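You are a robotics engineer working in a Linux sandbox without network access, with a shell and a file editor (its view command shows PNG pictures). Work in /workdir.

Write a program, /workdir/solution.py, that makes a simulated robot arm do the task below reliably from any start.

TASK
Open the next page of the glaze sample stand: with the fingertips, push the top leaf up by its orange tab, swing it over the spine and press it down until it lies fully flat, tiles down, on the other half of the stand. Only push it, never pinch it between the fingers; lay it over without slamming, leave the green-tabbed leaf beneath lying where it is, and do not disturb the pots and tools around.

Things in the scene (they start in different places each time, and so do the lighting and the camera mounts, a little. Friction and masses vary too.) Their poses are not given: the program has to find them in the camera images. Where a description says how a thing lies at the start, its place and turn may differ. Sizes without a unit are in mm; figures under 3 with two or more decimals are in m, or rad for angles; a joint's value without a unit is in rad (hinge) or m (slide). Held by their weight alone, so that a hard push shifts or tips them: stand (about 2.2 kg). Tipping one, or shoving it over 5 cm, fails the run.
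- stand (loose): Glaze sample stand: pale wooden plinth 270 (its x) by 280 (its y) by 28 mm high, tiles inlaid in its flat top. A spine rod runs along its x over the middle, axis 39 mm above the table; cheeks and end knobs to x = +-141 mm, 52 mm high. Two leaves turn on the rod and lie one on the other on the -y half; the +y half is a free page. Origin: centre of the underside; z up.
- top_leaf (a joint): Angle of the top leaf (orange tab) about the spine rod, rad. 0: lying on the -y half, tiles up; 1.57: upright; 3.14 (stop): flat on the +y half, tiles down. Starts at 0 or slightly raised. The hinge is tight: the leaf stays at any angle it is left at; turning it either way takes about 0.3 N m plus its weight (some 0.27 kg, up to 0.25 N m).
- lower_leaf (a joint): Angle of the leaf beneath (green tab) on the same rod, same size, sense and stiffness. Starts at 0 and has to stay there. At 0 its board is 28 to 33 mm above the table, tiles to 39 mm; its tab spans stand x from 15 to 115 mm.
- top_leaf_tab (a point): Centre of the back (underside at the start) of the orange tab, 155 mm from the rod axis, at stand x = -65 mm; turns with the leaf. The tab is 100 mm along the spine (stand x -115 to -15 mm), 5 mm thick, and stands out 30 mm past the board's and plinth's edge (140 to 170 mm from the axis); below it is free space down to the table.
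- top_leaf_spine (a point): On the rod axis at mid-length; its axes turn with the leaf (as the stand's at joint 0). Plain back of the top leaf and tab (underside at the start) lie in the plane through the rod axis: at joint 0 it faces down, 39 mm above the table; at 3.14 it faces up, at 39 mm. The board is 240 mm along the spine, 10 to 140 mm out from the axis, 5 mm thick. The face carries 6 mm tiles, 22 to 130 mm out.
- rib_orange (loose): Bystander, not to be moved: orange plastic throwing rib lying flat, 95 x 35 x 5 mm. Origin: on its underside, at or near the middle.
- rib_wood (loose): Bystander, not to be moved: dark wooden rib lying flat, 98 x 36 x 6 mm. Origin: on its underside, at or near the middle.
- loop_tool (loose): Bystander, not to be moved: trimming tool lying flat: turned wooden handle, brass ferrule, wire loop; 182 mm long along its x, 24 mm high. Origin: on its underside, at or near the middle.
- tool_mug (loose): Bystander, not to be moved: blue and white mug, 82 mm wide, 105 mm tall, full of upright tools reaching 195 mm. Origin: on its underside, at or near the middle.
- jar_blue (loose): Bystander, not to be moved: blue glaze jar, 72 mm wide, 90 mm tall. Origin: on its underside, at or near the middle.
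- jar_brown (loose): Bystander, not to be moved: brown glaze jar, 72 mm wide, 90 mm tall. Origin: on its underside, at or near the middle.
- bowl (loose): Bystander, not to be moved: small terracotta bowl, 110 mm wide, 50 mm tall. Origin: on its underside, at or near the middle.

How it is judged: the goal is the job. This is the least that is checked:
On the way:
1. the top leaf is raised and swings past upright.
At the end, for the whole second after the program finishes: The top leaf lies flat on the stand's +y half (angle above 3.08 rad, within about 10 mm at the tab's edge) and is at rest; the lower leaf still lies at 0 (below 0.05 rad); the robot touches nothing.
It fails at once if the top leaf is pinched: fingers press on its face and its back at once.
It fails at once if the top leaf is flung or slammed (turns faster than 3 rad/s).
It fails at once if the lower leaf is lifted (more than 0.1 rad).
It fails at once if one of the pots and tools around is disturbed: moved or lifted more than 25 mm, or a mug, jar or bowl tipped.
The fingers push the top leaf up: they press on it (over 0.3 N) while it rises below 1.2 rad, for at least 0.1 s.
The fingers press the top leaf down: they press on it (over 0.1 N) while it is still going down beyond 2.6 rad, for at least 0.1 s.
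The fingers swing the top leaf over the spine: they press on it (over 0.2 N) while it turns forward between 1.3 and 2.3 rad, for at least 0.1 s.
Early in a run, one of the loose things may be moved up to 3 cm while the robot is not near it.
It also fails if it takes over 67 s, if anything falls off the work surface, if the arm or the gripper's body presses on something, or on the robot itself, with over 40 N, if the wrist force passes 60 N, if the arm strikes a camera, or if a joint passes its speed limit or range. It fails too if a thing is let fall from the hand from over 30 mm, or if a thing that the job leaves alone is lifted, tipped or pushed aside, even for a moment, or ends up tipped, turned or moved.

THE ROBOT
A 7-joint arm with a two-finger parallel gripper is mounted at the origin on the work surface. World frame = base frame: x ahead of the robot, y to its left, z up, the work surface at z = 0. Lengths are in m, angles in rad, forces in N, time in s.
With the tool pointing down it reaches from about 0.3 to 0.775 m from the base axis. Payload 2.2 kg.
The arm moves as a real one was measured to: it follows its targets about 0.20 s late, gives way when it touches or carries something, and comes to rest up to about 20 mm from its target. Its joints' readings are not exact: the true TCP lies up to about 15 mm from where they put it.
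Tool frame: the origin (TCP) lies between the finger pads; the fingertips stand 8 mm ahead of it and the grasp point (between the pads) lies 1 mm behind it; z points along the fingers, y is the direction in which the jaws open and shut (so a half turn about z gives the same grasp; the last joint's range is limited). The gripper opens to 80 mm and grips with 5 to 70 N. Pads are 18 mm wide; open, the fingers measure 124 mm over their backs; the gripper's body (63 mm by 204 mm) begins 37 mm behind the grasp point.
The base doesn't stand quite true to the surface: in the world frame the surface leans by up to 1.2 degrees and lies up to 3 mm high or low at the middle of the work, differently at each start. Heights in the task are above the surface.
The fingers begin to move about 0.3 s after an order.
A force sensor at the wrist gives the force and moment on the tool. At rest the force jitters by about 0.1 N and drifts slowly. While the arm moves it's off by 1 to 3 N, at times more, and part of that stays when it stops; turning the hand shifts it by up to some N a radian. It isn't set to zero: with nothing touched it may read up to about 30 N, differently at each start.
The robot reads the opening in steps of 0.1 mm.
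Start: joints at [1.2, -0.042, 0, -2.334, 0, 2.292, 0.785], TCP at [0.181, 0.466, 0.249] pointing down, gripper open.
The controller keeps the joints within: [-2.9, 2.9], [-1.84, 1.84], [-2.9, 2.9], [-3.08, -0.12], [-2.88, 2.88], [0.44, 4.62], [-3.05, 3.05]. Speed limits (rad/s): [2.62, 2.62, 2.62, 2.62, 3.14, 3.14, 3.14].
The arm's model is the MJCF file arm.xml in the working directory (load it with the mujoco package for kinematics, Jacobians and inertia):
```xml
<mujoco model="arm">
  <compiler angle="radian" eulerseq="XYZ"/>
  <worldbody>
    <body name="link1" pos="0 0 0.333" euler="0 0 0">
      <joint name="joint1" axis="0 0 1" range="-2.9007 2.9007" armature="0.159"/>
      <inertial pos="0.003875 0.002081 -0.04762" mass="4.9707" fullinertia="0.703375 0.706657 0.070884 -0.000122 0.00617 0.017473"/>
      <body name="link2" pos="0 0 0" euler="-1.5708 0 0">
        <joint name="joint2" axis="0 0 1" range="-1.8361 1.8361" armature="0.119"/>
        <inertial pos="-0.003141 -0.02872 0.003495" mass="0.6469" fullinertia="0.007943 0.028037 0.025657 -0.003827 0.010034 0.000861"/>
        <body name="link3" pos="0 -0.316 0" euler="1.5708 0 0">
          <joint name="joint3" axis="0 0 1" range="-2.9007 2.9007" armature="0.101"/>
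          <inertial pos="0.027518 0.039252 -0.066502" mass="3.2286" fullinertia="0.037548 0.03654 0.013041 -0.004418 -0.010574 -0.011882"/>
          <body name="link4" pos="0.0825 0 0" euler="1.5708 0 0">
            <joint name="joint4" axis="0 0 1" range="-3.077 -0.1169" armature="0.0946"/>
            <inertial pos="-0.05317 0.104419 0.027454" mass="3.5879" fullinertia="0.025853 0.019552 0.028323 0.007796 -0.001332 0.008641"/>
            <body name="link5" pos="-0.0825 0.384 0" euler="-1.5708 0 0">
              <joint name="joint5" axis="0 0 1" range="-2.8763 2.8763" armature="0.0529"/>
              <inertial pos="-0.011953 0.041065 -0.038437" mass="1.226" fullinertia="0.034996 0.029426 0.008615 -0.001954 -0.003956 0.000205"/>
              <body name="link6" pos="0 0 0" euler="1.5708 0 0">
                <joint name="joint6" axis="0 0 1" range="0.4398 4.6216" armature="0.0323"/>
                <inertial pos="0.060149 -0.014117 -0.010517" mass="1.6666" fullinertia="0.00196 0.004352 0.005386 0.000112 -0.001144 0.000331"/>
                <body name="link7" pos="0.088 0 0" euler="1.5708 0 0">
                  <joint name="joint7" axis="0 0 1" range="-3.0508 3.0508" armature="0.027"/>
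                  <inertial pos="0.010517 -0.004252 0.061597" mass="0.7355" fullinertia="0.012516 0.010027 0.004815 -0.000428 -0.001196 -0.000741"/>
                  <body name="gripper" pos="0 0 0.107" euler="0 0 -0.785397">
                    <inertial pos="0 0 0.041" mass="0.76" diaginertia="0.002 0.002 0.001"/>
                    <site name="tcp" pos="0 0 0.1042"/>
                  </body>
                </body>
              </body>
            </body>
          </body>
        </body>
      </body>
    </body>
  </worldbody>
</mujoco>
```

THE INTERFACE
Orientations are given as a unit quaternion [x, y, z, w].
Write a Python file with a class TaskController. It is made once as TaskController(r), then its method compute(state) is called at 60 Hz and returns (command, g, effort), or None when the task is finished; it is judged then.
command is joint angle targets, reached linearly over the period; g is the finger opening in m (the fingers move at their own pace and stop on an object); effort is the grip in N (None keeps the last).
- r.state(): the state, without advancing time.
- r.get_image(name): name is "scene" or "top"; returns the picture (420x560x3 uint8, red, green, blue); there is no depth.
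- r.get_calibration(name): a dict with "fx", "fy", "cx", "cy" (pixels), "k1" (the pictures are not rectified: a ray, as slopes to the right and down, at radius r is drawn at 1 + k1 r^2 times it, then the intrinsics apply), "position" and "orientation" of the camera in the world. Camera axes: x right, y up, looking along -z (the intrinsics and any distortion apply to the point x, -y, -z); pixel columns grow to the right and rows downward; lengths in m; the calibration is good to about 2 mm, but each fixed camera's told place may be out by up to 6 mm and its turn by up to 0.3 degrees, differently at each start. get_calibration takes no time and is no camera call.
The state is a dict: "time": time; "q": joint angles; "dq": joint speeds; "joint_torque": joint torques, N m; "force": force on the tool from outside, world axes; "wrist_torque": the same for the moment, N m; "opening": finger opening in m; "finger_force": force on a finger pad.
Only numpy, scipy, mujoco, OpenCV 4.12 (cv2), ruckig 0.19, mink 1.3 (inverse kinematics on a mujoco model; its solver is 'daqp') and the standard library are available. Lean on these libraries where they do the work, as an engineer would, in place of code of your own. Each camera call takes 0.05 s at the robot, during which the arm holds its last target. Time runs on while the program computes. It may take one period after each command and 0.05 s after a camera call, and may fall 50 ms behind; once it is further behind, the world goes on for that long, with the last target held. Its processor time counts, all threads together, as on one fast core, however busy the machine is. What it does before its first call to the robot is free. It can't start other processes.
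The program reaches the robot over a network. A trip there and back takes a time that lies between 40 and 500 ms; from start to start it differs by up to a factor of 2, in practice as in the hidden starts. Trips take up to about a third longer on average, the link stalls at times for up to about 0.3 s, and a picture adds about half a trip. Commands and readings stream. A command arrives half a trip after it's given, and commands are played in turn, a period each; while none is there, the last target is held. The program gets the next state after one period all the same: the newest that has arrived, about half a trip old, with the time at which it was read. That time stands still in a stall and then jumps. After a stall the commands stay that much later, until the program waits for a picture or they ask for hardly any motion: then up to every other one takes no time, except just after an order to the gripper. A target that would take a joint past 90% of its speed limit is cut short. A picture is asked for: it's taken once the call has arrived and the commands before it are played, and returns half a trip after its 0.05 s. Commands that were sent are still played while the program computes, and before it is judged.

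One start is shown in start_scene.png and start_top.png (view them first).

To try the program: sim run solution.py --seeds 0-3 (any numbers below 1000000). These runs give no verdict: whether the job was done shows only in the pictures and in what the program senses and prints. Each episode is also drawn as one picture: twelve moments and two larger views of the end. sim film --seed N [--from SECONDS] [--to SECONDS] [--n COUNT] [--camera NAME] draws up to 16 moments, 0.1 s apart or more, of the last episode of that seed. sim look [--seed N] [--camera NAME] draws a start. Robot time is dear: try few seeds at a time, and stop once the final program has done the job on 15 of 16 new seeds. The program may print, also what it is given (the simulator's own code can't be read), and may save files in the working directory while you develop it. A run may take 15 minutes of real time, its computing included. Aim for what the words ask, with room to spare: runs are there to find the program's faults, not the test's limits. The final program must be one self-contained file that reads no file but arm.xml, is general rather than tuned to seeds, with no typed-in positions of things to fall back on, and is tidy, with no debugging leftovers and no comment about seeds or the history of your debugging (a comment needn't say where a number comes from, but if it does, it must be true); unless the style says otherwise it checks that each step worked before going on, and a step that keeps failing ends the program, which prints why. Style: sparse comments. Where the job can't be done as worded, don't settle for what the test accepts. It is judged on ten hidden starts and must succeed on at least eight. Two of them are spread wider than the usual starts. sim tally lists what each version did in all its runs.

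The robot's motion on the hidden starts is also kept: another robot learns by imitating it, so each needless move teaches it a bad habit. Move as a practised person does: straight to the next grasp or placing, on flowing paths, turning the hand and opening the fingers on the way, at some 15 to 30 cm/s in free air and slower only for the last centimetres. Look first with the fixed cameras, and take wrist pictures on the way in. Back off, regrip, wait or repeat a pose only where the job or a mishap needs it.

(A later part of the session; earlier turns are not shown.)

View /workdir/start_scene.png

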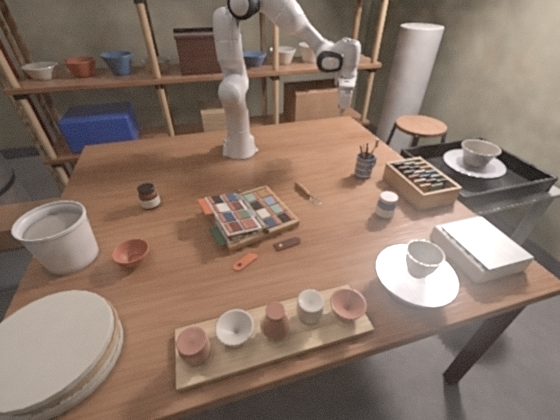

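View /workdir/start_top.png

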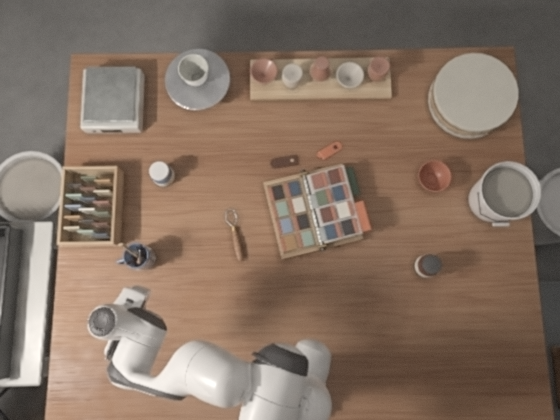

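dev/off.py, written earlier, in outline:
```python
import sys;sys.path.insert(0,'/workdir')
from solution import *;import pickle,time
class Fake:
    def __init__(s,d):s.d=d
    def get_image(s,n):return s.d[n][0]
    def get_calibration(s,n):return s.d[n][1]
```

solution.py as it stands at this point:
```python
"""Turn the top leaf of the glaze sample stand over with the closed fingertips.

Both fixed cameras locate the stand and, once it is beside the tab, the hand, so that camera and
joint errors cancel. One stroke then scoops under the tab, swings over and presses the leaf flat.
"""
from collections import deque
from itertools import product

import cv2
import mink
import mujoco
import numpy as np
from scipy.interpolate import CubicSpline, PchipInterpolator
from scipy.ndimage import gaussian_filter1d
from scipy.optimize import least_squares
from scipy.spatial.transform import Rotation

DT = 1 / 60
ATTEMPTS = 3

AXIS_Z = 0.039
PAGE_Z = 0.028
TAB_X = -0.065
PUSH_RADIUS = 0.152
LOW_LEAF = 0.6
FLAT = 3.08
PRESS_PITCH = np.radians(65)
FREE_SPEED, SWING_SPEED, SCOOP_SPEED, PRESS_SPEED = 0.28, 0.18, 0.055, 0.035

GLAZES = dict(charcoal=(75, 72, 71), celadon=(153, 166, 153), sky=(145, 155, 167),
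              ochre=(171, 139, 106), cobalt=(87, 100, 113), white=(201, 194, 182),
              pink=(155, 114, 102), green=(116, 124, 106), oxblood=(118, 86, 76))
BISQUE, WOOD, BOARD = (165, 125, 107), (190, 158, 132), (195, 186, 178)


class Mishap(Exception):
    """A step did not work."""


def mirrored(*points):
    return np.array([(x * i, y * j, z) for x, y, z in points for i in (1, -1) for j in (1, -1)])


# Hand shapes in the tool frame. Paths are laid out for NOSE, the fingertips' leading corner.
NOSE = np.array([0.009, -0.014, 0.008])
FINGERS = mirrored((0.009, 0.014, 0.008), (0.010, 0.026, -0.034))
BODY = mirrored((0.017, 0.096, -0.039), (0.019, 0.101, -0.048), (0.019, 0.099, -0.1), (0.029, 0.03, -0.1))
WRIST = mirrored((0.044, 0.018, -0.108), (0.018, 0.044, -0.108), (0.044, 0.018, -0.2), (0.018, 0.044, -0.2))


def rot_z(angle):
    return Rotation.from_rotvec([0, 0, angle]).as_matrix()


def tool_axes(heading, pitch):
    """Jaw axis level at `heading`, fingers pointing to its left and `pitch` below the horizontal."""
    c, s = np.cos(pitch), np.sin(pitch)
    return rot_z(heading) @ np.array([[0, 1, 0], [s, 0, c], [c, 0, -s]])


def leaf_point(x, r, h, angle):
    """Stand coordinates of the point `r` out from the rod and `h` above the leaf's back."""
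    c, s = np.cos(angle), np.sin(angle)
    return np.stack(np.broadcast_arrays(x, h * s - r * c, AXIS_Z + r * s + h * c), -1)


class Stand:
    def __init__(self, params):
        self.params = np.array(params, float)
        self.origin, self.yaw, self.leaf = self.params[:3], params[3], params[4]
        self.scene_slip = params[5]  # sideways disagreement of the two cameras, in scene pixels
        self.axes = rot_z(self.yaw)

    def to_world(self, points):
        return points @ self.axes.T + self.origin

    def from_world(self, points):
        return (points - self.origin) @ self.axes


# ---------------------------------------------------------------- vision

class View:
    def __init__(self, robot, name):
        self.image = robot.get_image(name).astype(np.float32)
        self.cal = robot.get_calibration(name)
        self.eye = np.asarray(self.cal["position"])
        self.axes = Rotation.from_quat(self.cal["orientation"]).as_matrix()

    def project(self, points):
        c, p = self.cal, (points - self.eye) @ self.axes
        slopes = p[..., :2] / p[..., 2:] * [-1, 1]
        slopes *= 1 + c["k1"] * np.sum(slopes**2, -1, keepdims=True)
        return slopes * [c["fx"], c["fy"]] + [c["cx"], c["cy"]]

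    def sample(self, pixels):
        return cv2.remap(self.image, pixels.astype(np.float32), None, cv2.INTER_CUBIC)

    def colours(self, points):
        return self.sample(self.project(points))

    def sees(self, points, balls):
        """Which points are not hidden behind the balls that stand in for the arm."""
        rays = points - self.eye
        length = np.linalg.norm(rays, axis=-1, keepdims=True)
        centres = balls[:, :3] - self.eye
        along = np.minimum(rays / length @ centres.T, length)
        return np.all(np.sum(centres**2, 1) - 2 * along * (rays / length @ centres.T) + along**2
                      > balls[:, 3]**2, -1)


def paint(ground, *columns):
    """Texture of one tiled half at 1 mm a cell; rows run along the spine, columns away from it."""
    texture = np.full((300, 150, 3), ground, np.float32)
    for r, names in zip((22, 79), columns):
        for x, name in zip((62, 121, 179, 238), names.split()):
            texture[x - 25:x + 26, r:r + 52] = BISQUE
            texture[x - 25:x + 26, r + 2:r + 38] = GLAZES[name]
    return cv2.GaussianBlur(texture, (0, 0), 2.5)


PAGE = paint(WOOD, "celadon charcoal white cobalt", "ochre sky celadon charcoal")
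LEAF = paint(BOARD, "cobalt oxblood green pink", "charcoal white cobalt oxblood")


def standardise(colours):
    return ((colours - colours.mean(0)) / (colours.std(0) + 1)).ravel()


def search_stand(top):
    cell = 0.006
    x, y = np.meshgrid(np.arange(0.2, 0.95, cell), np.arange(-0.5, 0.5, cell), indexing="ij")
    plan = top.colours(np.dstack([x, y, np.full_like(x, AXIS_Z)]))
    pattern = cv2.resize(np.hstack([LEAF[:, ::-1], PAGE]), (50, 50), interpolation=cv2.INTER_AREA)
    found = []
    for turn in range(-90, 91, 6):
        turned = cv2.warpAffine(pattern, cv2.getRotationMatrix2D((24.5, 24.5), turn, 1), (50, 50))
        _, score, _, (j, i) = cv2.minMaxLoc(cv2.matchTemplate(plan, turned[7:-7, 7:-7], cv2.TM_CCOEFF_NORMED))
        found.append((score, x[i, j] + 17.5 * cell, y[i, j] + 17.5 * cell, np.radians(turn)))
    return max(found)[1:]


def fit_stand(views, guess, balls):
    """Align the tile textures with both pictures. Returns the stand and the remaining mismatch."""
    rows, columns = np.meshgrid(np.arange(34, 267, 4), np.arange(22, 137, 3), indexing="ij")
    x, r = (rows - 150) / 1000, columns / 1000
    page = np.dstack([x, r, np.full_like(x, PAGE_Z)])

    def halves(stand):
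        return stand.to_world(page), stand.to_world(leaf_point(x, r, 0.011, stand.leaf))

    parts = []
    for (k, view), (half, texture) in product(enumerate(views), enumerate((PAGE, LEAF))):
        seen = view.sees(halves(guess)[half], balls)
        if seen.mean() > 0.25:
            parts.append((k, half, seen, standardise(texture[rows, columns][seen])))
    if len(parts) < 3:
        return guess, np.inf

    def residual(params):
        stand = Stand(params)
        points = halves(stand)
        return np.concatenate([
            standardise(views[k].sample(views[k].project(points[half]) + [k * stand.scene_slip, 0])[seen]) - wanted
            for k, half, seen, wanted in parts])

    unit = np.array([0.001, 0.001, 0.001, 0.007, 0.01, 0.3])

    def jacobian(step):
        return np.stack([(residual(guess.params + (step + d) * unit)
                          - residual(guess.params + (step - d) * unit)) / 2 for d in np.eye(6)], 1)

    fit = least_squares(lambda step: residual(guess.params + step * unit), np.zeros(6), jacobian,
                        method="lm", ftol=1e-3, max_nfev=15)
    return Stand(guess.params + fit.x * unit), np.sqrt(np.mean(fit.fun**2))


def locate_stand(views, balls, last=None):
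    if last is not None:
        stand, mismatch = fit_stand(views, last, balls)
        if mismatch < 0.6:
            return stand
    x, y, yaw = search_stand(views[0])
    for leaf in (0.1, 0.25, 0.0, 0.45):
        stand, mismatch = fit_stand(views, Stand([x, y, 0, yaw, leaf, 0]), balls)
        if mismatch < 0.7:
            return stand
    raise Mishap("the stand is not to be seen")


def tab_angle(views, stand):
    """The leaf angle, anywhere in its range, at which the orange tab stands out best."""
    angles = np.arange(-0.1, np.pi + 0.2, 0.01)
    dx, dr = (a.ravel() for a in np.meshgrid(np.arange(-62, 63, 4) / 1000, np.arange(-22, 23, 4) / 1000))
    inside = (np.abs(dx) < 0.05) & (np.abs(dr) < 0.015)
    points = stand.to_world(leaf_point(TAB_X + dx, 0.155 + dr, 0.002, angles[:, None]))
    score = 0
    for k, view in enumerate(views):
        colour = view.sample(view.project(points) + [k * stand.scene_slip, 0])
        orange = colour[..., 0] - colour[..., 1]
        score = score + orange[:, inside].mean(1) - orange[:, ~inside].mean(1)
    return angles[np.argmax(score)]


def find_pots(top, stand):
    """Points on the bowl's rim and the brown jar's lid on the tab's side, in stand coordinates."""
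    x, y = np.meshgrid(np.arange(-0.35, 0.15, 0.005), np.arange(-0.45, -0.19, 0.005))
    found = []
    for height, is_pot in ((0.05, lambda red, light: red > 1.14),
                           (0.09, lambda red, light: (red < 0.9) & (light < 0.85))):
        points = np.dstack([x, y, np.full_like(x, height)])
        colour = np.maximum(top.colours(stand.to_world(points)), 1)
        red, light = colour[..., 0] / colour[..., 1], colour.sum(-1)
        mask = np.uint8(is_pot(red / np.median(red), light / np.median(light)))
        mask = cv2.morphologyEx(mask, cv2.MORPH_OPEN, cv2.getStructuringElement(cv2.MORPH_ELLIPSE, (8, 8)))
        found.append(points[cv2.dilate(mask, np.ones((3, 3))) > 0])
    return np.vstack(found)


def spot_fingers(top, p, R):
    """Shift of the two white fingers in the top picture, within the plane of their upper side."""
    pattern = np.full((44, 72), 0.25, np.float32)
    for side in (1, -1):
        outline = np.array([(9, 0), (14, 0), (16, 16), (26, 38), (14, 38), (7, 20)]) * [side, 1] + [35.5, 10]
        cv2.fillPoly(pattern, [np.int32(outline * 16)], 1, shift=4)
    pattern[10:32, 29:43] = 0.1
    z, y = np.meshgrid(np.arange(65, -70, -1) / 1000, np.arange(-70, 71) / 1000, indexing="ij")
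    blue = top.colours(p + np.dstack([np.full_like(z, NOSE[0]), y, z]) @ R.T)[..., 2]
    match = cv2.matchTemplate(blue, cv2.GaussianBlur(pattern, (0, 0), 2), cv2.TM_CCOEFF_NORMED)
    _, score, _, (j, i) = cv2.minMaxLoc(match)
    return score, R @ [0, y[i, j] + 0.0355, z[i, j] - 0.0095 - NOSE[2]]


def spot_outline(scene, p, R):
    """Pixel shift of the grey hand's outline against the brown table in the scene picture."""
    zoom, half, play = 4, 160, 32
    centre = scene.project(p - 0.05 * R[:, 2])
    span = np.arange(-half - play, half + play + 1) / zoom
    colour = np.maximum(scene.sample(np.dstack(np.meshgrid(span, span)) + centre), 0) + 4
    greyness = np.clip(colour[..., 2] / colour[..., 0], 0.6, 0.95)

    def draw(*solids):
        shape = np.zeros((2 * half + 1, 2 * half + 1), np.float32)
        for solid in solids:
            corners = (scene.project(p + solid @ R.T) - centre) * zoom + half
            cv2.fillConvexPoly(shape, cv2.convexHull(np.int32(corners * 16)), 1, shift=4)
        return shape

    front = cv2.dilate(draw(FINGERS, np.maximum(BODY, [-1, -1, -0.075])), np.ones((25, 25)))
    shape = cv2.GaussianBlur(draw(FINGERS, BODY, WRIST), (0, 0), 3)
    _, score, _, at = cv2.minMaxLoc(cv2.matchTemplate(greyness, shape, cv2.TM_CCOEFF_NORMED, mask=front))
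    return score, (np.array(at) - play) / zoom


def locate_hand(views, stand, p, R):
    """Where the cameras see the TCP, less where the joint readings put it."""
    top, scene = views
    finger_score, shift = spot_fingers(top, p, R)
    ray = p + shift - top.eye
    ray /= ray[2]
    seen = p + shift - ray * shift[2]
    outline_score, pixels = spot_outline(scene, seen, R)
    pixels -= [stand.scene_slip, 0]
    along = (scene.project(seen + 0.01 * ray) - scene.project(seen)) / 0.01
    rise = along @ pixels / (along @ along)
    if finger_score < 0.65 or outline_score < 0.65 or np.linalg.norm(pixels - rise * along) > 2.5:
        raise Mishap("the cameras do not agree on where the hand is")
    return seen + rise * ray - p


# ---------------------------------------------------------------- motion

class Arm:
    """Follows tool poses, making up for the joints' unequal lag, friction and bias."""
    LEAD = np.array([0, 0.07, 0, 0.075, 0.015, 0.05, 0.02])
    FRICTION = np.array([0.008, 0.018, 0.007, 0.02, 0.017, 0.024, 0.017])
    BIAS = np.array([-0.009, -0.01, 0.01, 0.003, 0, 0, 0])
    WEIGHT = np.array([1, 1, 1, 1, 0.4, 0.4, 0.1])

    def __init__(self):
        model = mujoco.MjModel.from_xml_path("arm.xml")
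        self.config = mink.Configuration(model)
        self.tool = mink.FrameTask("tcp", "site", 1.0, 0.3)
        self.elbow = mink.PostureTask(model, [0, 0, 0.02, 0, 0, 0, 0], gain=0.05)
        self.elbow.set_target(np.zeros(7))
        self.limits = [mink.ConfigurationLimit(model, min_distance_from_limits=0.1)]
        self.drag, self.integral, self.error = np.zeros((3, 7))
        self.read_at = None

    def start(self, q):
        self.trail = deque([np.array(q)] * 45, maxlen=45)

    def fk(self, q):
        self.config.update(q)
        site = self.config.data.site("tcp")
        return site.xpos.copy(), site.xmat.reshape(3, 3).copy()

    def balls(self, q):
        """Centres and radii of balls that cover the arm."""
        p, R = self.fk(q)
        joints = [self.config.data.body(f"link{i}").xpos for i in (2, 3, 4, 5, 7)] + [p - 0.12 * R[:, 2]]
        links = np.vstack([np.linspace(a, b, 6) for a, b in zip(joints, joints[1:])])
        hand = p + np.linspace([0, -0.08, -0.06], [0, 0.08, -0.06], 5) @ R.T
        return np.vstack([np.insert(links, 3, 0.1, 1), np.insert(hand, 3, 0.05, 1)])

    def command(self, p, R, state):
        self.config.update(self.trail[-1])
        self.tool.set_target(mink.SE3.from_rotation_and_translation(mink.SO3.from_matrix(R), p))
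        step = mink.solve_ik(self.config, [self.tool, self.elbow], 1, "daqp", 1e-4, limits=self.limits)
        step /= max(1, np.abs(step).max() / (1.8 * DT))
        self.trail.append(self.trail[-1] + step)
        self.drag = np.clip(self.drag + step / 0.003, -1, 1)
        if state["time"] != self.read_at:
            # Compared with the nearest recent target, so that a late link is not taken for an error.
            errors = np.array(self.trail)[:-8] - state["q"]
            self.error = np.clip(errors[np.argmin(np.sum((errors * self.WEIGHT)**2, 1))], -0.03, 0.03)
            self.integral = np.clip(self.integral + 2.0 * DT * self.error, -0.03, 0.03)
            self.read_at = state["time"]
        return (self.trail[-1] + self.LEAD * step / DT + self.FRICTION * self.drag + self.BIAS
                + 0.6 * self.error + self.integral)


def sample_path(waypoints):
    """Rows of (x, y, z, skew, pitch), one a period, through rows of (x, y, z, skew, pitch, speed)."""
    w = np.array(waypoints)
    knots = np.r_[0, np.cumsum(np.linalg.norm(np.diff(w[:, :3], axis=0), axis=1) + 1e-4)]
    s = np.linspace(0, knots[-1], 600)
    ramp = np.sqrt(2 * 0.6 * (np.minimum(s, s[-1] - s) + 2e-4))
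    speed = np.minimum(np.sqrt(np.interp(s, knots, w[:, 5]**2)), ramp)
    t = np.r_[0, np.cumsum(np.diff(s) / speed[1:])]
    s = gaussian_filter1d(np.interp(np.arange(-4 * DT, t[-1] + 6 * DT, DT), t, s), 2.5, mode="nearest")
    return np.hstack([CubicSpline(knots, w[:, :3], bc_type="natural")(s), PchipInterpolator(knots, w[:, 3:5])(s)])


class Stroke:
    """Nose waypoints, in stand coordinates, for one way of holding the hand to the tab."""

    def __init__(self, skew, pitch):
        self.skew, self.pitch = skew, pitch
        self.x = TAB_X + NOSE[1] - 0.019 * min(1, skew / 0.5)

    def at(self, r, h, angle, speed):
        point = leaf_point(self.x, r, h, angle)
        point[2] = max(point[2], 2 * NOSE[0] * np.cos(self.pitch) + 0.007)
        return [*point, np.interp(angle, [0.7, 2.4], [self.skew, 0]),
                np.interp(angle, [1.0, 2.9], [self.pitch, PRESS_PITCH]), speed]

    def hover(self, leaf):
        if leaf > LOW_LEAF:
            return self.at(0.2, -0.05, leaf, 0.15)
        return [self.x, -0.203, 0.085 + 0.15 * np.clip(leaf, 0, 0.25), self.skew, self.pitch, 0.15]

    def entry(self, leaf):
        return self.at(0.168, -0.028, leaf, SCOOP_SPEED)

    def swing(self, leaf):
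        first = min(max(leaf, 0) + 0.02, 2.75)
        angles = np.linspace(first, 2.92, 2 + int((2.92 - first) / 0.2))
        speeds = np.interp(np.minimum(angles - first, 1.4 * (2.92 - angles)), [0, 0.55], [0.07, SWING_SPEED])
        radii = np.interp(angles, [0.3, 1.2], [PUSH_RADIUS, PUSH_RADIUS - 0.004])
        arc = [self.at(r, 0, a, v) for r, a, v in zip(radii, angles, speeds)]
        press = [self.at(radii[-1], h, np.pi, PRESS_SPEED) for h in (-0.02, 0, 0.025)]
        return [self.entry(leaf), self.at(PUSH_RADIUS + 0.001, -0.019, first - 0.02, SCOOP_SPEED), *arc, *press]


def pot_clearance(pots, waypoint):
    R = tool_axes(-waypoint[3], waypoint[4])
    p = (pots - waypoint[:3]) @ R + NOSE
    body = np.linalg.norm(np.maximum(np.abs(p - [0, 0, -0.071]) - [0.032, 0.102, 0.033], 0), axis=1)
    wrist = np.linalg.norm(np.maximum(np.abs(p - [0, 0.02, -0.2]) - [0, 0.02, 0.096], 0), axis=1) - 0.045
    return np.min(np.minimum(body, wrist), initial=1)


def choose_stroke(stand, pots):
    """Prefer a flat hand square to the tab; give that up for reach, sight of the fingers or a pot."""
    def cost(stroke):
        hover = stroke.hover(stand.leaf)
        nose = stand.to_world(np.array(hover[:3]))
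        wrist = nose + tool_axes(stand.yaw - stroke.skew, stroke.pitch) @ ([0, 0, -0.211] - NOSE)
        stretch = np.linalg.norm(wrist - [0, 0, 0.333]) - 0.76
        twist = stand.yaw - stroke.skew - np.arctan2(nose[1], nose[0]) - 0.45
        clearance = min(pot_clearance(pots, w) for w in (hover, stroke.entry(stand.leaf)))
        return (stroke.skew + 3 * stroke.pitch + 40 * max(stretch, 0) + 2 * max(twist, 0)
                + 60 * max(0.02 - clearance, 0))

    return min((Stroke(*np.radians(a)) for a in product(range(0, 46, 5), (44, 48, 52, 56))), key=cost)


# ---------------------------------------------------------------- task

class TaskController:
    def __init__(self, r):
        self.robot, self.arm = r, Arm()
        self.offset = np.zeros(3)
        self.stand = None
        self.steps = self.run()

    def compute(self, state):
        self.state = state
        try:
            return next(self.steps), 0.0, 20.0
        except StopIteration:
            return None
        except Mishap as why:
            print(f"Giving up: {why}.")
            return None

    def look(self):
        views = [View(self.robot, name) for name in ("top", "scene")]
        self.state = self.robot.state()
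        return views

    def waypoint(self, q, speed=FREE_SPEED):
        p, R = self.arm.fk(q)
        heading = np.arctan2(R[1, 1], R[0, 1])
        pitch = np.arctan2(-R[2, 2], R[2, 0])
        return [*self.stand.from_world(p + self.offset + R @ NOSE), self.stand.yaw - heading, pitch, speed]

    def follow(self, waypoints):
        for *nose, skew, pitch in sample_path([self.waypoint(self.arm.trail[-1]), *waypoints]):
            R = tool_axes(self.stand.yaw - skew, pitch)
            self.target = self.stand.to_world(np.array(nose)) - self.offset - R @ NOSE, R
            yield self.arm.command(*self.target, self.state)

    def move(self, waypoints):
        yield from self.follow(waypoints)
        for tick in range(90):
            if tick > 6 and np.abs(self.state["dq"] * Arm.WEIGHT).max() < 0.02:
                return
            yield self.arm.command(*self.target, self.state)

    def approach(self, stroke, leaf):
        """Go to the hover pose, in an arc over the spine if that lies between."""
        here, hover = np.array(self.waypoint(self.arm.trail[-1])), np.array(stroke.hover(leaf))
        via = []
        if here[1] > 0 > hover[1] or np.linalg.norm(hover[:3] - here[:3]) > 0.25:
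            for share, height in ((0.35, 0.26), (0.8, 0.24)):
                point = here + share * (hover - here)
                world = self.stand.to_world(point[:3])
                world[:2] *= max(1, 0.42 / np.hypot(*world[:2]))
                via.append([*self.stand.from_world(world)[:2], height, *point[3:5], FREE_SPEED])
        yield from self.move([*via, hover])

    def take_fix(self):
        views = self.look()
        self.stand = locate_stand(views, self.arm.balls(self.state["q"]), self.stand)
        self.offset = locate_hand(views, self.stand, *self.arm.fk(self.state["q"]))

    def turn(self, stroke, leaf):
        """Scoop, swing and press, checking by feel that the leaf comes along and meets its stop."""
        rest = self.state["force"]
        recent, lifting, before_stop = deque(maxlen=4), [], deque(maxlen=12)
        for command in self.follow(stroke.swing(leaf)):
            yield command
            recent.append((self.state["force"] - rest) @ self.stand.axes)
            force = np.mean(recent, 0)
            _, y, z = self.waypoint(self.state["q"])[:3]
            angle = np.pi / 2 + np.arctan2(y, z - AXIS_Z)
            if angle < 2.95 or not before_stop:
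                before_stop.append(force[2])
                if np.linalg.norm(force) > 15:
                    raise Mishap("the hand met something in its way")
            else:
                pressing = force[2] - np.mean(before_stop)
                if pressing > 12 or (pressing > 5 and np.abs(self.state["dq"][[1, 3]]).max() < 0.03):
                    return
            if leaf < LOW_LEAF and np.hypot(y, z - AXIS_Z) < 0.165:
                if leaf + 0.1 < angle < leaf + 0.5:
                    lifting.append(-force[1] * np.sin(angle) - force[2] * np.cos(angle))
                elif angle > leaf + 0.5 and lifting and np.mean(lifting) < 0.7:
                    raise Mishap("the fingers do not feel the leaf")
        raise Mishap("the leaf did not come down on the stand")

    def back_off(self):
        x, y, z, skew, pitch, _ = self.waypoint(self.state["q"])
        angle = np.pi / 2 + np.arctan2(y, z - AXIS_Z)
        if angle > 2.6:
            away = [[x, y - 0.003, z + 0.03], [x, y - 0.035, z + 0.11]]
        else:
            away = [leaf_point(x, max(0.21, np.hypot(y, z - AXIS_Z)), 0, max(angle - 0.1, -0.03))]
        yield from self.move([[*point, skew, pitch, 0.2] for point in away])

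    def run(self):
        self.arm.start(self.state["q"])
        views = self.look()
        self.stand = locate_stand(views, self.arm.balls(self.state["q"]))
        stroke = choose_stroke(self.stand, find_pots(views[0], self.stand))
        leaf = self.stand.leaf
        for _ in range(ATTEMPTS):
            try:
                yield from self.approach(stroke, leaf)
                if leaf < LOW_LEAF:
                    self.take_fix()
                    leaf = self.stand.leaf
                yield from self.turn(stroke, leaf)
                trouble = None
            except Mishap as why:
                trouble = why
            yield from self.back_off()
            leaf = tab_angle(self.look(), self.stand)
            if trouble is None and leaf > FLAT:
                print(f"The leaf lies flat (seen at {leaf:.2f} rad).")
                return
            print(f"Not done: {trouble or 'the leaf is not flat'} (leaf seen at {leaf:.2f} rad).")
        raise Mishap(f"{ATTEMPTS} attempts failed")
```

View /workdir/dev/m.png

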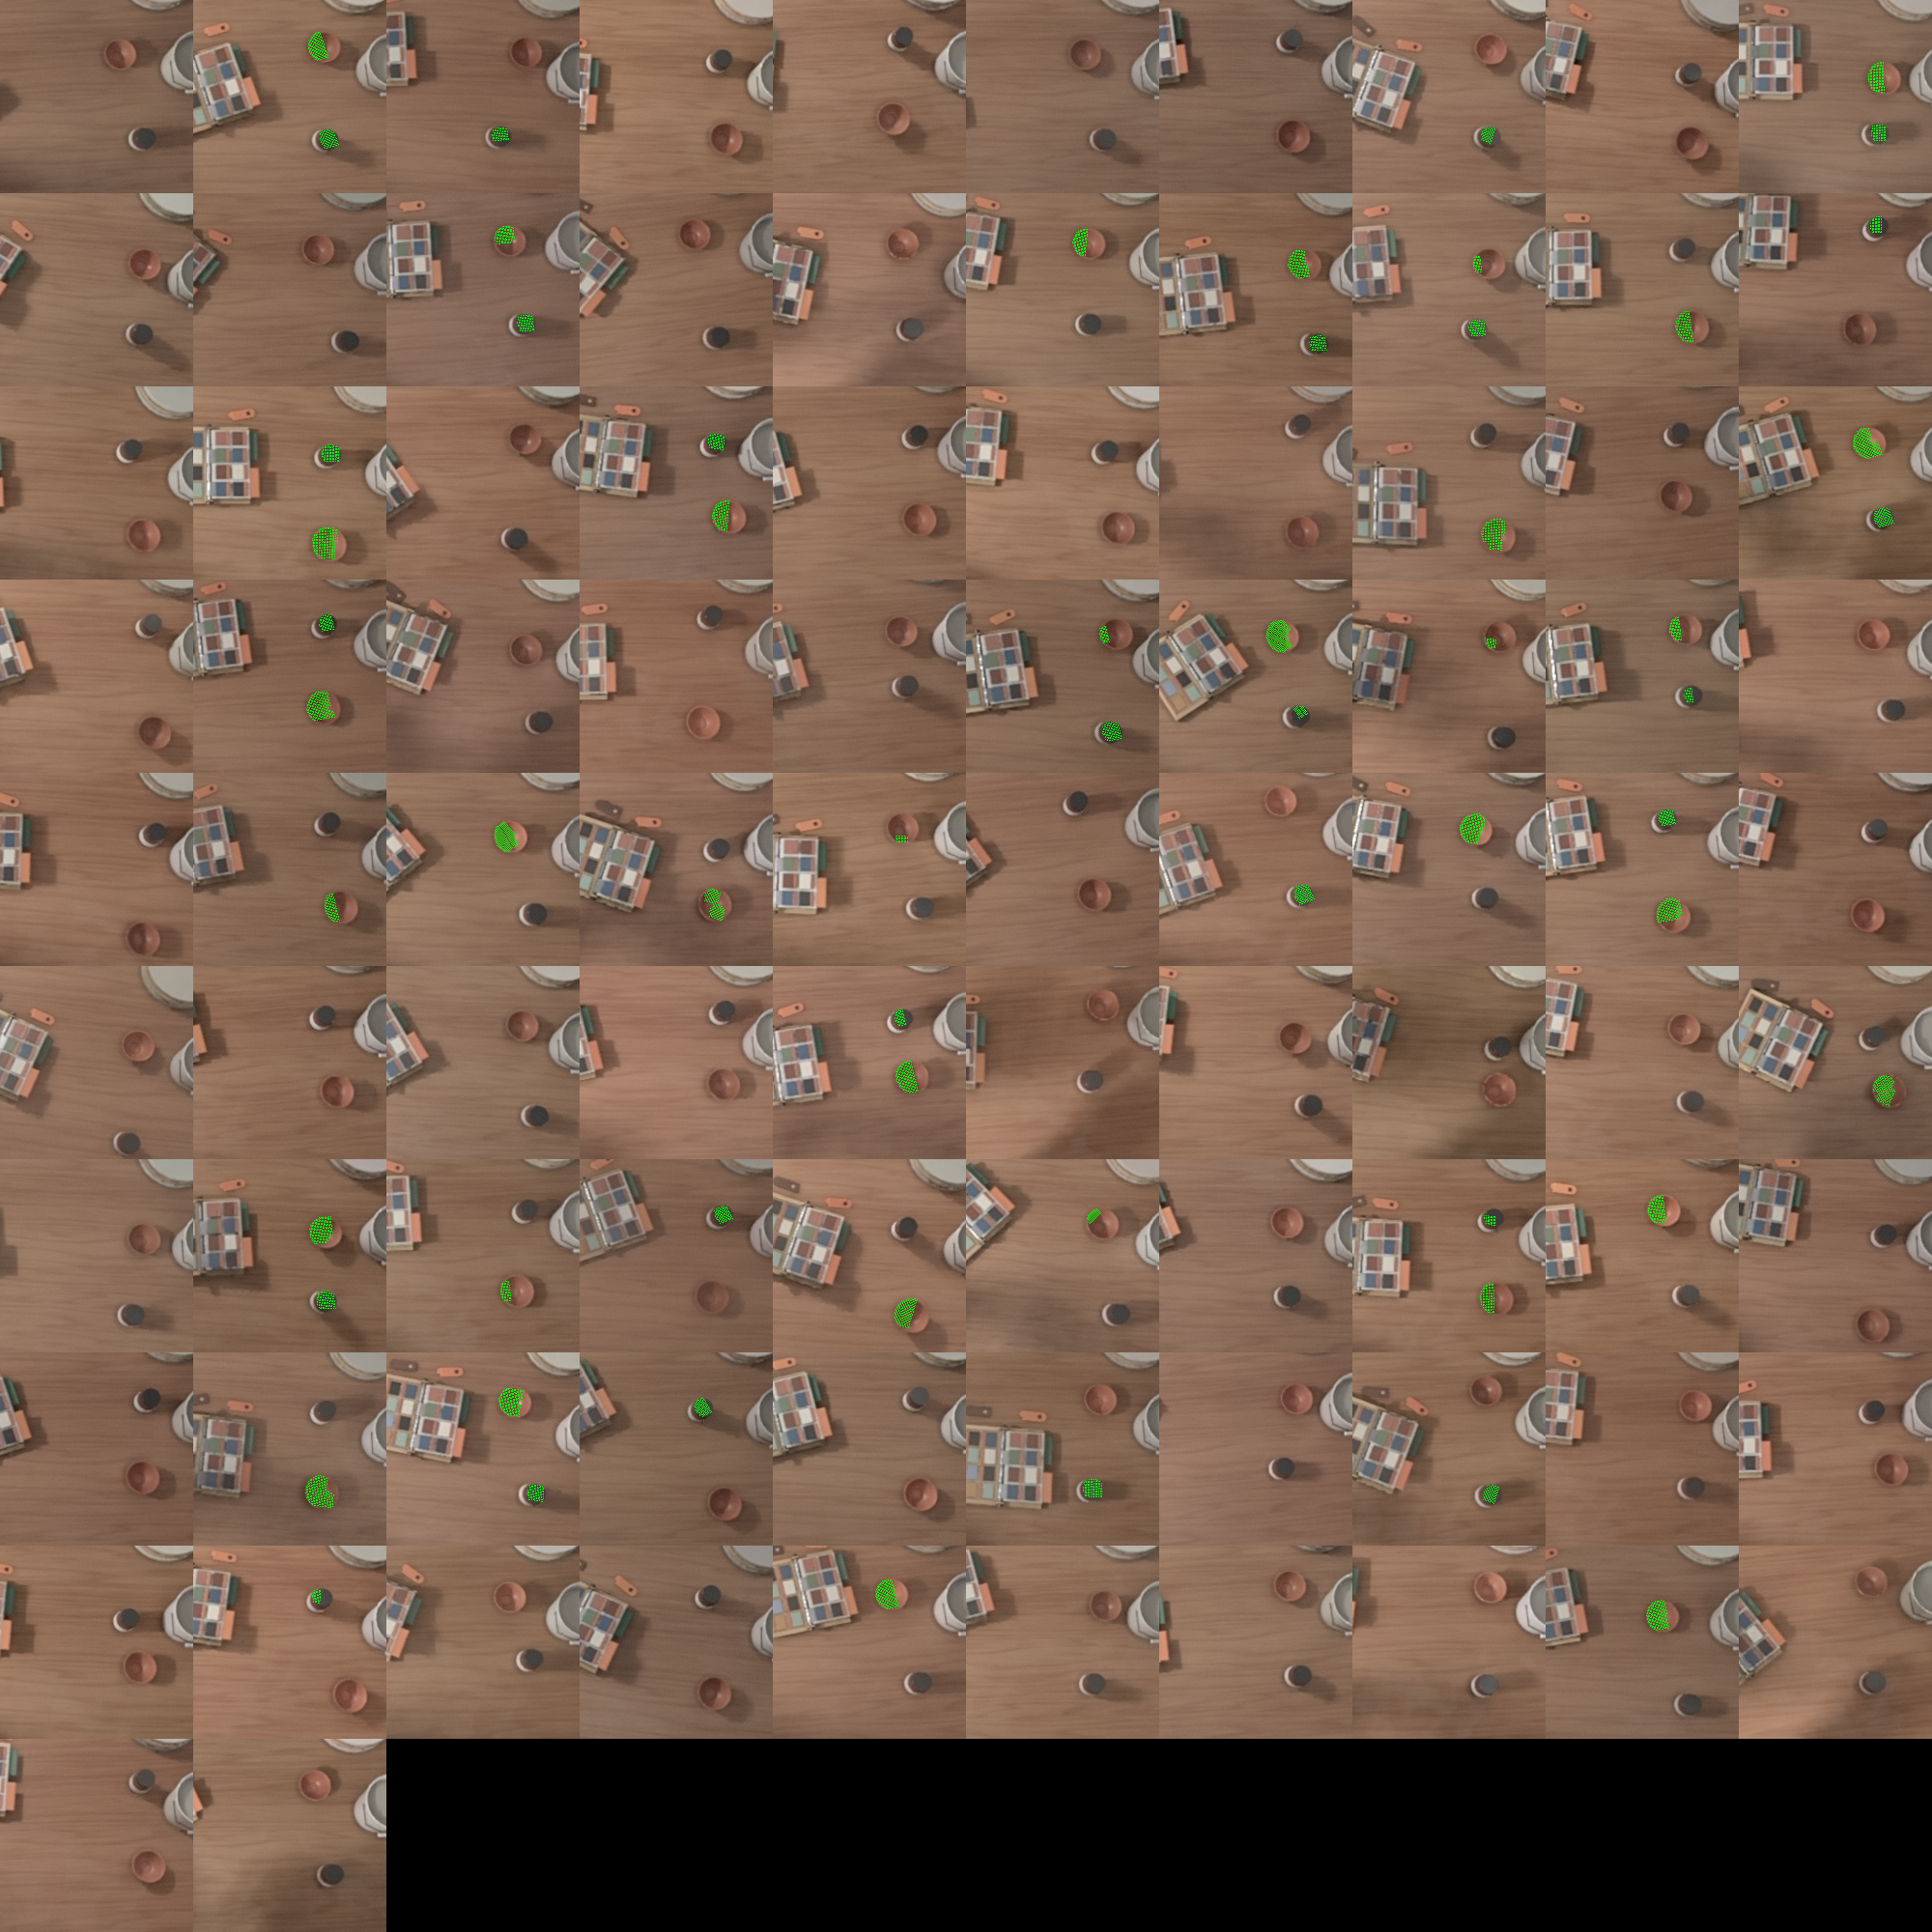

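```bash
cd /workdir/dev; cat > mock.py <<'E'
import sys;sys.path.insert(0,'/workdir')
from solution import *
from multiprocessing import Pool
def mesh(s): return ' '.join(f'{x} {s*y} {z}' for x,y,z in [(i*a,b,c) for i in(1,-1) for a,b,c in((.009,0,.008),(.009,.014,.008),(.009,0,-.01),(.0105,.026,-.036),(.0105,.005,-.04))])
def run(a):
    skew,pitch,leaf,err,mu=a
    m=mujoco.MjModel.from_xml_string(f'''<mujoco><compiler angle="radian"/><option timestep="0.002" integrator="implicitfast" cone="elliptic"/><default><geom friction="{mu}" solref="0.005 1"/></default>
<asset><mesh name="a" vertex="{mesh(1)}"/><mesh name="b" vertex="{mesh(-1)}"/></asset><worldbody><geom name="table" type="plane" size="1 1 1"/>
<geom name="plinth" type="box" size=".135 .14 .0165" pos="0 0 .0165" contype="2" conaffinity="2"/><geom name="green" type="box" size=".05 .015 .0025" pos=".065 -.155 .0305" contype="2" conaffinity="2"/>
<body pos="0 0 .039"><joint axis="-1 0 0" range="0 3.14" frictionloss=".3" damping=".01" armature=".001" solimpfriction=".999 .9999 .001"/><geom name="board" type="box" size=".12 .065 .0055" pos="0 -.075 .0055" mass=".27" contype="4" conaffinity="4"/><geom name="tab" type="box" size=".05 .015 .0025" pos="-.065 -.155 .0025" mass=".02" contype="4" conaffinity="4"/></body>
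<body gravcomp="1"><freejoint/><inertial pos="0 0 0" mass="2" diaginertia=".05 .05 .05"/><geom name="fa" type="mesh" mesh="a" contype="7"/><geom name="fb" type="mesh" mesh="b" contype="7"/><geom name="body" type="box" size=".0315 .102 .033" pos="0 0 -.071" contype="7"/></body></worldbody></mujoco>''')
    d=mujoco.MjData(m);k=Stroke(*np.radians([skew,pitch]));path=sample_path([k.hover(leaf),*k.swing(leaf)]);d.qpos[0]=leaf
    G=lambda n:m.geom(n).id;cb=cp=1;w=0;F=0;s=0
    for i,(*n,sk,pi) in enumerate(path):
        R=tool_axes(-sk,pi);p=np.array(n)-R@NOSE+err
        if i==0:d.qpos[1:4]=p;d.qpos[4:]=Rotation.from_matrix(R).as_quat(scalar_first=True);mujoco.mj_forward(m,d)
        for _ in range(8):
            Rh=d.xmat[2].reshape(3,3);d.xfrc_applied[2,:3]=900*(p-d.qpos[1:4])-130*d.qvel[1:4];d.xfrc_applied[2,3:]=100*Rotation.from_matrix(R@Rh.T).as_rotvec()-8*Rh@d.qvel[4:];mujoco.mj_step(m,d);w=max(w,d.qvel[0])
        if d.qpos[0]<3:
          cb=min(cb,*[mujoco.mj_geomDistance(m,d,G('body'),G(x),.1,None) for x in('board','tab','green','plinth','table')]);cp=min(cp,*[mujoco.mj_geomDistance(m,d,G(f),G('plinth'),.1,None) for f in('fa','fb')]);F=max(F,np.linalg.norm(d.qfrc_constraint[1:3]))
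    return d.qpos[0],cb*1e3,cp*1e3,w,F
if __name__=='__main__':
  errs=np.array([(0,0,0),(5,6,5),(-5,-6,5),(5,6,-5),(-5,-6,-5),(5,-6,0)])*1e-3
  with Pool(4) as P:
    for sk,pi in eval(sys.argv[1]):
        r=np.array(P.map(run,[(sk,pi,l,e,mu) for l,mu in((0,1.),(0,.4),(.2,1.)) for e in errs]))
        print(sk,pi,'fail',np.where(r[:,0]<3.1)[0],'body %.0f (nom %.0f) plinth %.0f w %.1f Fxy %.1f'%(r[:,1].min(),r[0,1],r[:,2].min(),r[:,3].max(),r[:,4].max()),flush=True)
E
OMP_NUM_THREADS=1 python mock.py "[(s,p) for s in(0,15,30,45,60,75) for p in(44,50,56,62)]"
```

```text
0 44 fail [] body 0 (nom 0) plinth 0 w 1.4 Fxy 27.8
0 50 fail [] body 0 (nom 0) plinth 0 w 1.4 Fxy 28.4
0 56 fail [] body 0 (nom 0) plinth 0 w 1.4 Fxy 24.7
0 62 fail [] body 0 (nom 0) plinth 0 w 1.4 Fxy 35.0
15 44 fail [] body 0 (nom 0) plinth 0 w 1.4 Fxy 16.2
15 50 fail [] body -22 (nom 0) plinth 0 w 1.4 Fxy 43.2
15 56 fail [] body 0 (nom 0) plinth 0 w 1.4 Fxy 19.3
15 62 fail [] body 0 (nom 0) plinth 0 w 1.4 Fxy 38.9
30 44 fail [] body -38 (nom 0) plinth 0 w 1.4 Fxy 43.3
30 50 fail [] body 0 (nom 0) plinth 0 w 1.4 Fxy 42.3
30 56 fail [] body 0 (nom 0) plinth 0 w 1.4 Fxy 46.6
30 62 fail [] body 0 (nom 0) plinth 0 w 1.4 Fxy 18.6
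45 44 fail [] body -16 (nom -16) plinth 0 w 1.4 Fxy 33.4
45 50 fail [] body -39 (nom 0) plinth 0 w 1.4 Fxy 21.7
45 56 fail [] body -46 (nom 0) plinth 0 w 1.4 Fxy 42.1
45 62 fail [] body -29 (nom 0) plinth 0 w 1.4 Fxy 43.3
60 44 fail [] body -62 (nom 0) plinth 0 w 1.4 Fxy 42.9
60 50 fail [] body -65 (nom -65) plinth 0 w 1.4 Fxy 32.9
60 56 fail [] body 0 (nom 0) plinth 0 w 1.4 Fxy 43.0
60 62 fail [] body 0 (nom 0) plinth 0 w 1.4 Fxy 34.5
75 44 fail [] body 0 (nom 0) plinth 0 w 1.6 Fxy 35.7
75 50 fail [] body 0 (nom 0) plinth 0 w 1.6 Fxy 28.5
75 56 fail [] body -16 (nom 0) plinth 0 w 1.5 Fxy 45.3
75 62 fail [] body -41 (nom 0) plinth 0 w 1.4 Fxy 44.8
```

```bash
cd /workdir/dev; python - <<'E'
s=open('mock.py').read()
a=s.index("          cb=min");b=s.index("    return d.qpos")
s=s[:a]+'''          Rh=d.xmat[2].reshape(3,3);pts=np.vstack([leaf_point(*EDGE.T,d.qpos[0]),FIX]);q=(pts-d.qpos[1:4])@Rh
          cb=min(cb,np.linalg.norm(np.maximum(abs(q-[0,0,-.071])-[.0315,.102,.033],0),axis=1).min())
          f=FINGERS@Rh.T+d.qpos[1:4];f=np.linspace(f[:4],f[4:],10).reshape(-1,3);cp=min(cp,np.linalg.norm(np.maximum(abs(f-[0,0,.0165])-[.135,.14,.0165],0),axis=1).min())
          F=max(F,np.linalg.norm(900*(p-d.qpos[1:4])[:2]-130*d.qvel[1:3]))
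'''+s[b:]
s=s.replace("def run","""def loop(c): return np.vstack([np.linspace(a,b,40) for a,b in zip(c,c[1:])])
EDGE=np.vstack([np.insert(loop([(-.12,.01),(-.12,.14),(-.115,.14),(-.115,.17),(-.015,.17),(-.015,.14),(.12,.14),(.12,.01)]),2,h,1) for h in(0,.005)])
FIX=np.insert(loop([(-.135,0),(-.135,-.14),(.015,-.14),(.015,-.17),(.115,-.17)]),2,.033,1)
def run""")
open('mock.py','w').write(s)
E
OMP_NUM_THREADS=1 python mock.py "[(s,p) for s in(0,15,30,45,60,75) for p in(38,44,50,56,62)]"
```

```text
0 38 fail [] body 13 (nom 21) plinth 7 w 1.4 Fxy 8.7
0 44 fail [] body 12 (nom 19) plinth 8 w 1.4 Fxy 10.7
0 50 fail [] body 11 (nom 19) plinth 10 w 1.4 Fxy 12.5
0 56 fail [] body 11 (nom 19) plinth 12 w 1.4 Fxy 13.9
0 62 fail [] body 10 (nom 18) plinth 15 w 1.4 Fxy 15.2
15 38 fail [] body 7 (nom 16) plinth 8 w 1.4 Fxy 10.3
15 44 fail [] body 6 (nom 15) plinth 9 w 1.4 Fxy 12.2
15 50 fail [] body 7 (nom 15) plinth 12 w 1.4 Fxy 13.9
15 56 fail [] body 6 (nom 16) plinth 15 w 1.4 Fxy 15.3
15 62 fail [] body 7 (nom 15) plinth 18 w 1.4 Fxy 16.5
30 38 fail [] body 6 (nom 16) plinth 8 w 1.4 Fxy 13.3
30 44 fail [] body 6 (nom 16) plinth 13 w 1.4 Fxy 15.0
30 50 fail [] body 6 (nom 16) plinth 16 w 1.4 Fxy 16.3
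30 56 fail [] body 6 (nom 16) plinth 18 w 1.4 Fxy 17.5
30 62 fail [] body 6 (nom 16) plinth 20 w 1.4 Fxy 18.6
45 38 fail [] body 4 (nom 15) plinth 8 w 1.4 Fxy 17.2
45 44 fail [] body 1 (nom 15) plinth 8 w 1.4 Fxy 18.3
45 50 fail [] body 4 (nom 16) plinth 18 w 1.4 Fxy 19.2
45 56 fail [] body 5 (nom 16) plinth 20 w 1.4 Fxy 20.0
45 62 fail [] body 6 (nom 15) plinth 21 w 1.4 Fxy 20.8
60 38 fail [] body 5 (nom 15) plinth 7 w 1.4 Fxy 20.8
60 44 fail [] body 2 (nom 14) plinth 7 w 1.4 Fxy 21.5
60 50 fail [] body 3 (nom 18) plinth 18 w 1.4 Fxy 21.9
60 56 fail [] body 2 (nom 17) plinth 19 w 1.4 Fxy 22.5
60 62 fail [] body 6 (nom 16) plinth 20 w 1.4 Fxy 23.0
75 38 fail [] body 6 (nom 14) plinth 7 w 1.7 Fxy 24.3
75 44 fail [] body 4 (nom 14) plinth 12 w 1.6 Fxy 25.0
75 50 fail [] body 1 (nom 19) plinth 14 w 1.6 Fxy 25.6
75 56 fail [] body 6 (nom 17) plinth 17 w 1.5 Fxy 26.1
75 62 fail [] body 6 (nom 16) plinth 17 w 1.4 Fxy 26.6
```

```bash
cd /workdir; python - <<'E'
s=open('solution.py').read()
s=s.replace("""min(1, skew / 0.5)
""","""min(1, skew / 0.5)
        self.floor = 2 * NOSE[0] * np.cos(pitch) + 0.005
        # Reach in no further than the sloping fingers fit under the tab: they would wedge.
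        self.slope = np.arctan2(np.sin(pitch), np.cos(pitch) * np.cos(skew) - 0.27 * np.sin(skew))
        self.bite = np.clip((AXIS_Z - self.floor - 0.004) / np.tan(self.slope), 0.010, 0.017)
""")
s=s.replace("max(point[2], 2 * NOSE[0] * np.cos(self.pitch) + 0.007)","max(point[2], self.floor)")
s=s.replace("self.at(0.168, -0.028, leaf, SCOOP_SPEED)","self.at(TAB_EDGE - self.bite + 0.016, -0.03, leaf, SCOOP_SPEED)")
s=s.replace("np.interp(angles, [0.3, 1.2], [PUSH_RADIUS, PUSH_RADIUS - 0.004])","np.interp(angles - self.slope, [-0.2, 0.5], [TAB_EDGE - self.bite, PUSH_RADIUS])")
s=s.replace("self.at(PUSH_RADIUS + 0.001, -0.019, first - 0.02, SCOOP_SPEED)","self.at(radii[0], -0.02, first - 0.02, SCOOP_SPEED)")
s=s.replace("PUSH_RADIUS = 0.152","TAB_EDGE = 0.17\nPUSH_RADIUS = 0.148")
open('solution.py','w').write(s)
s=open('dev/mock.py').read()
s=s.replace("Fxy %.1f'","Fxy %.1f nom %.1f'").replace("r[:,4].max())","r[:,4].max(),r[0,4])")
open('dev/mock.py','w').write(s)
E
cd dev; OMP_NUM_THREADS=1 python mock.py "[(s,p) for s in(0,15,30,45,60,75) for p in(38,44,50,56,62)]"
```

```text
0 38 fail [] body 12 (nom 20) plinth 7 w 1.4 Fxy 6.7 nom 3.6
0 44 fail [] body 11 (nom 19) plinth 8 w 1.4 Fxy 8.9 nom 3.2
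0 50 fail [] body 11 (nom 19) plinth 10 w 1.4 Fxy 9.6 nom 3.3
0 56 fail [] body 12 (nom 19) plinth 13 w 1.4 Fxy 9.6 nom 3.7
0 62 fail [] body 12 (nom 19) plinth 16 w 1.5 Fxy 9.5 nom 4.1
15 38 fail [] body 6 (nom 15) plinth 7 w 1.4 Fxy 8.3 nom 3.2
15 44 fail [] body 7 (nom 15) plinth 10 w 1.4 Fxy 9.1 nom 3.2
15 50 fail [] body 8 (nom 16) plinth 13 w 1.4 Fxy 9.2 nom 3.3
15 56 fail [] body 9 (nom 17) plinth 15 w 1.4 Fxy 9.3 nom 3.7
15 62 fail [] body 9 (nom 17) plinth 18 w 1.4 Fxy 9.7 nom 4.0
30 38 fail [] body 8 (nom 17) plinth 11 w 1.4 Fxy 8.7 nom 3.3
30 44 fail [] body 8 (nom 17) plinth 14 w 1.4 Fxy 8.9 nom 3.1
30 50 fail [] body 9 (nom 18) plinth 16 w 1.4 Fxy 9.0 nom 3.3
30 56 fail [] body 9 (nom 17) plinth 18 w 1.4 Fxy 10.3 nom 4.3
30 62 fail [] body 8 (nom 16) plinth 21 w 1.5 Fxy 11.6 nom 5.7
45 38 fail [] body 9 (nom 18) plinth 14 w 1.4 Fxy 9.0 nom 3.0
45 44 fail [] body 7 (nom 17) plinth 15 w 1.4 Fxy 10.5 nom 3.6
45 50 fail [] body 8 (nom 16) plinth 20 w 1.5 Fxy 11.7 nom 5.4
45 56 fail [] body 7 (nom 16) plinth 22 w 1.5 Fxy 12.9 nom 6.8
45 62 fail [8] body 7 (nom 15) plinth 0 w 1.5 Fxy 13.9 nom 8.2
60 38 fail [] body 8 (nom 17) plinth 14 w 1.4 Fxy 13.4 nom 2.4
60 44 fail [] body 6 (nom 16) plinth 15 w 1.5 Fxy 14.3 nom 3.8
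60 50 fail [] body 3 (nom 15) plinth 15 w 1.5 Fxy 15.0 nom 5.8
60 56 fail [8] body 6 (nom 15) plinth 0 w 1.4 Fxy 15.8 nom 10.2
60 62 fail [8] body 5 (nom 14) plinth 0 w 1.4 Fxy 16.6 nom 11.1
75 38 fail [] body 6 (nom 14) plinth 12 w 1.5 Fxy 17.9 nom 2.5
75 44 fail [] body 6 (nom 15) plinth 13 w 1.8 Fxy 18.3 nom 3.1
75 50 fail [] body 5 (nom 15) plinth 19 w 2.1 Fxy 19.3 nom 4.0
75 56 fail [ 8 11] body 5 (nom 14) plinth 0 w 1.4 Fxy 20.1 nom 14.0
75 62 fail [ 8 11] body 5 (nom 13) plinth 0 w 1.4 Fxy 20.7 nom 14.8
```

```bash
cd /workdir; python - <<'E'
s=open('solution.py').read()
s=s.replace("""    return min((Stroke(*np.radians(a)) for a in product(range(0, 46, 5), (44, 48, 52, 56))), key=cost)""",
"""    holds = [a for a in product(range(0, 61, 5), range(38, 57, 3)) if sum(a) <= 104]
    return min((Stroke(*np.radians(a)) for a in holds), key=cost)""")
s=s.replace("DT = 1 / 60\n","cv2.setNumThreads(1)\n\nDT = 1 / 60\n")
open('solution.py','w').write(s)
E
cat > dev/tail.py <<'E'

import pickle
_T=TaskController;_lh=locate_hand;_cs=choose_stroke;_fs=fit_stand;_sf=spot_fingers;_so=spot_outline
np.set_printoptions(precision=4,suppress=True,linewidth=200)
def locate_hand(*a):
    o=_lh(*a);print('hand',o);return o
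def choose_stroke(s,p):
    k=_cs(s,p);print('stroke',np.degrees([k.skew,k.pitch]),'clear',round(pot_clearance(p,k.entry(s.leaf)),3));return k
def fit_stand(*a):
    s,m=_fs(*a);print('stand',s.params,round(float(m),2));return s,m
def spot_fingers(*a):
    r=_sf(*a);print('fingers',round(r[0],2),end=' ');return r
def spot_outline(*a):
    r=_so(*a);print('outline',round(r[0],2),r[1],end=' ');return r
class TaskController(_T):
    def __init__(s,r): super().__init__(r);s.log=[];s.pics=[]
    def look(s):
        v=super().look();s.pics.append({'top':(v[0].image.astype(np.uint8),v[0].cal),'scene':(v[1].image.astype(np.uint8),v[1].cal),'st':s.state,'k':len(s.log)});return v
    def compute(s,st):
        o=super().compute(st)
        if o is None: pickle.dump((s.stand.params,s.offset,s.log,s.pics),open(f'/workdir/dev/cap/r{int(s.pics[0]["top"][1]["position"][0]*1e6)}.pkl','wb'));print('id',int(s.pics[0]["top"][1]["position"][0]*1e6))
        else: s.log.append((o[0],s.arm.trail[-1],s.state))
        return o
E
cat > dev/go.sh <<'E'
cd /workdir; cat solution.py dev/tail.py > dev/logged.py; sim run dev/logged.py --seeds $1
E
cat > dev/tr.py <<'E'
from off import *
p,o,log,pics=pickle.load(open(f'cap/r{sys.argv[1]}.pkl','rb'));S=Stand(p);np.set_printoptions(precision=1)
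def nose(q):
    P,R=A.fk(q);x,y,z=S.from_world(P+o+R@NOSE);return np.array([x*1e3,y*1e3,z*1e3,np.hypot(y,z-AXIS_Z)*1e3,np.degrees(np.pi/2+np.arctan2(y,z-AXIS_Z))])
f0=pics[1]['st']['force'];print([d['k'] for d in pics])
for k in range(max(pics[1]['k']-60,0),len(log),int(sys.argv[2])):
    c,r,st=log[k];print(k,'%.2f'%st['time'],nose(r),nose(st['q']),(st['force']-f0)@S.axes)
E
bash dev/go.sh 0-2
```

```text
seed 0: ran (13.68 s, 0.38 s of it while the program computed)
  peaks (forces smoothed over 0.04 s; joint_speed as a share of its limit): {'wrist_N': 9.79, 'joint_speed': 0.4}
  printed:
    stand [ 0.5736 -0.0495  0.0106 -0.5428  0.1348 -0.7911] 0.42
    stroke [ 0. 38.] clear 1.0
    stand [ 0.5736 -0.0495  0.0105 -0.5424  0.1343 -0.7989] 0.43
    fingers 0.92 outline 0.94 [ 0.25 -2.5 ] hand [0.0033 0.0084 0.0104]
    The leaf lies flat (seen at 3.09 rad).
    id 185587
seed 1: ran (13.07 s, 0.51 s of it while the program computed)
  peaks (forces smoothed over 0.04 s; joint_speed as a share of its limit): {'wrist_N': 12.09, 'joint_speed': 0.46}
  printed:
    stand [ 0.5313  0.0003 -0.0118  0.2833  0.0275 -2.6552] 0.43
    stroke [15. 38.] clear 0.097
    stand [ 0.5314  0.0003 -0.0118  0.2832  0.0276 -2.6619] 0.44
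    fingers 0.95 outline 0.97 [-3.75  3.25] hand [ 0.0007  0.0197 -0.0124]
    The leaf lies flat (seen at 3.10 rad).
    id 197736
seed 2: ran (13.08 s, 0.45 s of it while the program computed)
  peaks (forces smoothed over 0.04 s; joint_speed as a share of its limit): {'wrist_N': 8.92, 'joint_speed': 0.43}
  printed:
    stand [ 0.6329 -0.0328  0.0021 -0.0448  0.0932  0.3066] 0.36
    stroke [ 0. 38.] clear 0.062
    stand [ 0.6329 -0.0329  0.002  -0.046   0.0926  0.3211] 0.37
    fingers 0.94 outline 0.91 [ 0.25 -1.75] hand [0.0108 0.0106 0.0065]
    The leaf lies flat (seen at 3.12 rad).
    id 172446
seed 0 drawn, picture: /workdir/pics/film_14_0.png
seed 1 drawn, picture: /workdir/pics/film_14_1.png
seed 2 drawn, picture: /workdir/pics/film_14_2.png
3 run
```

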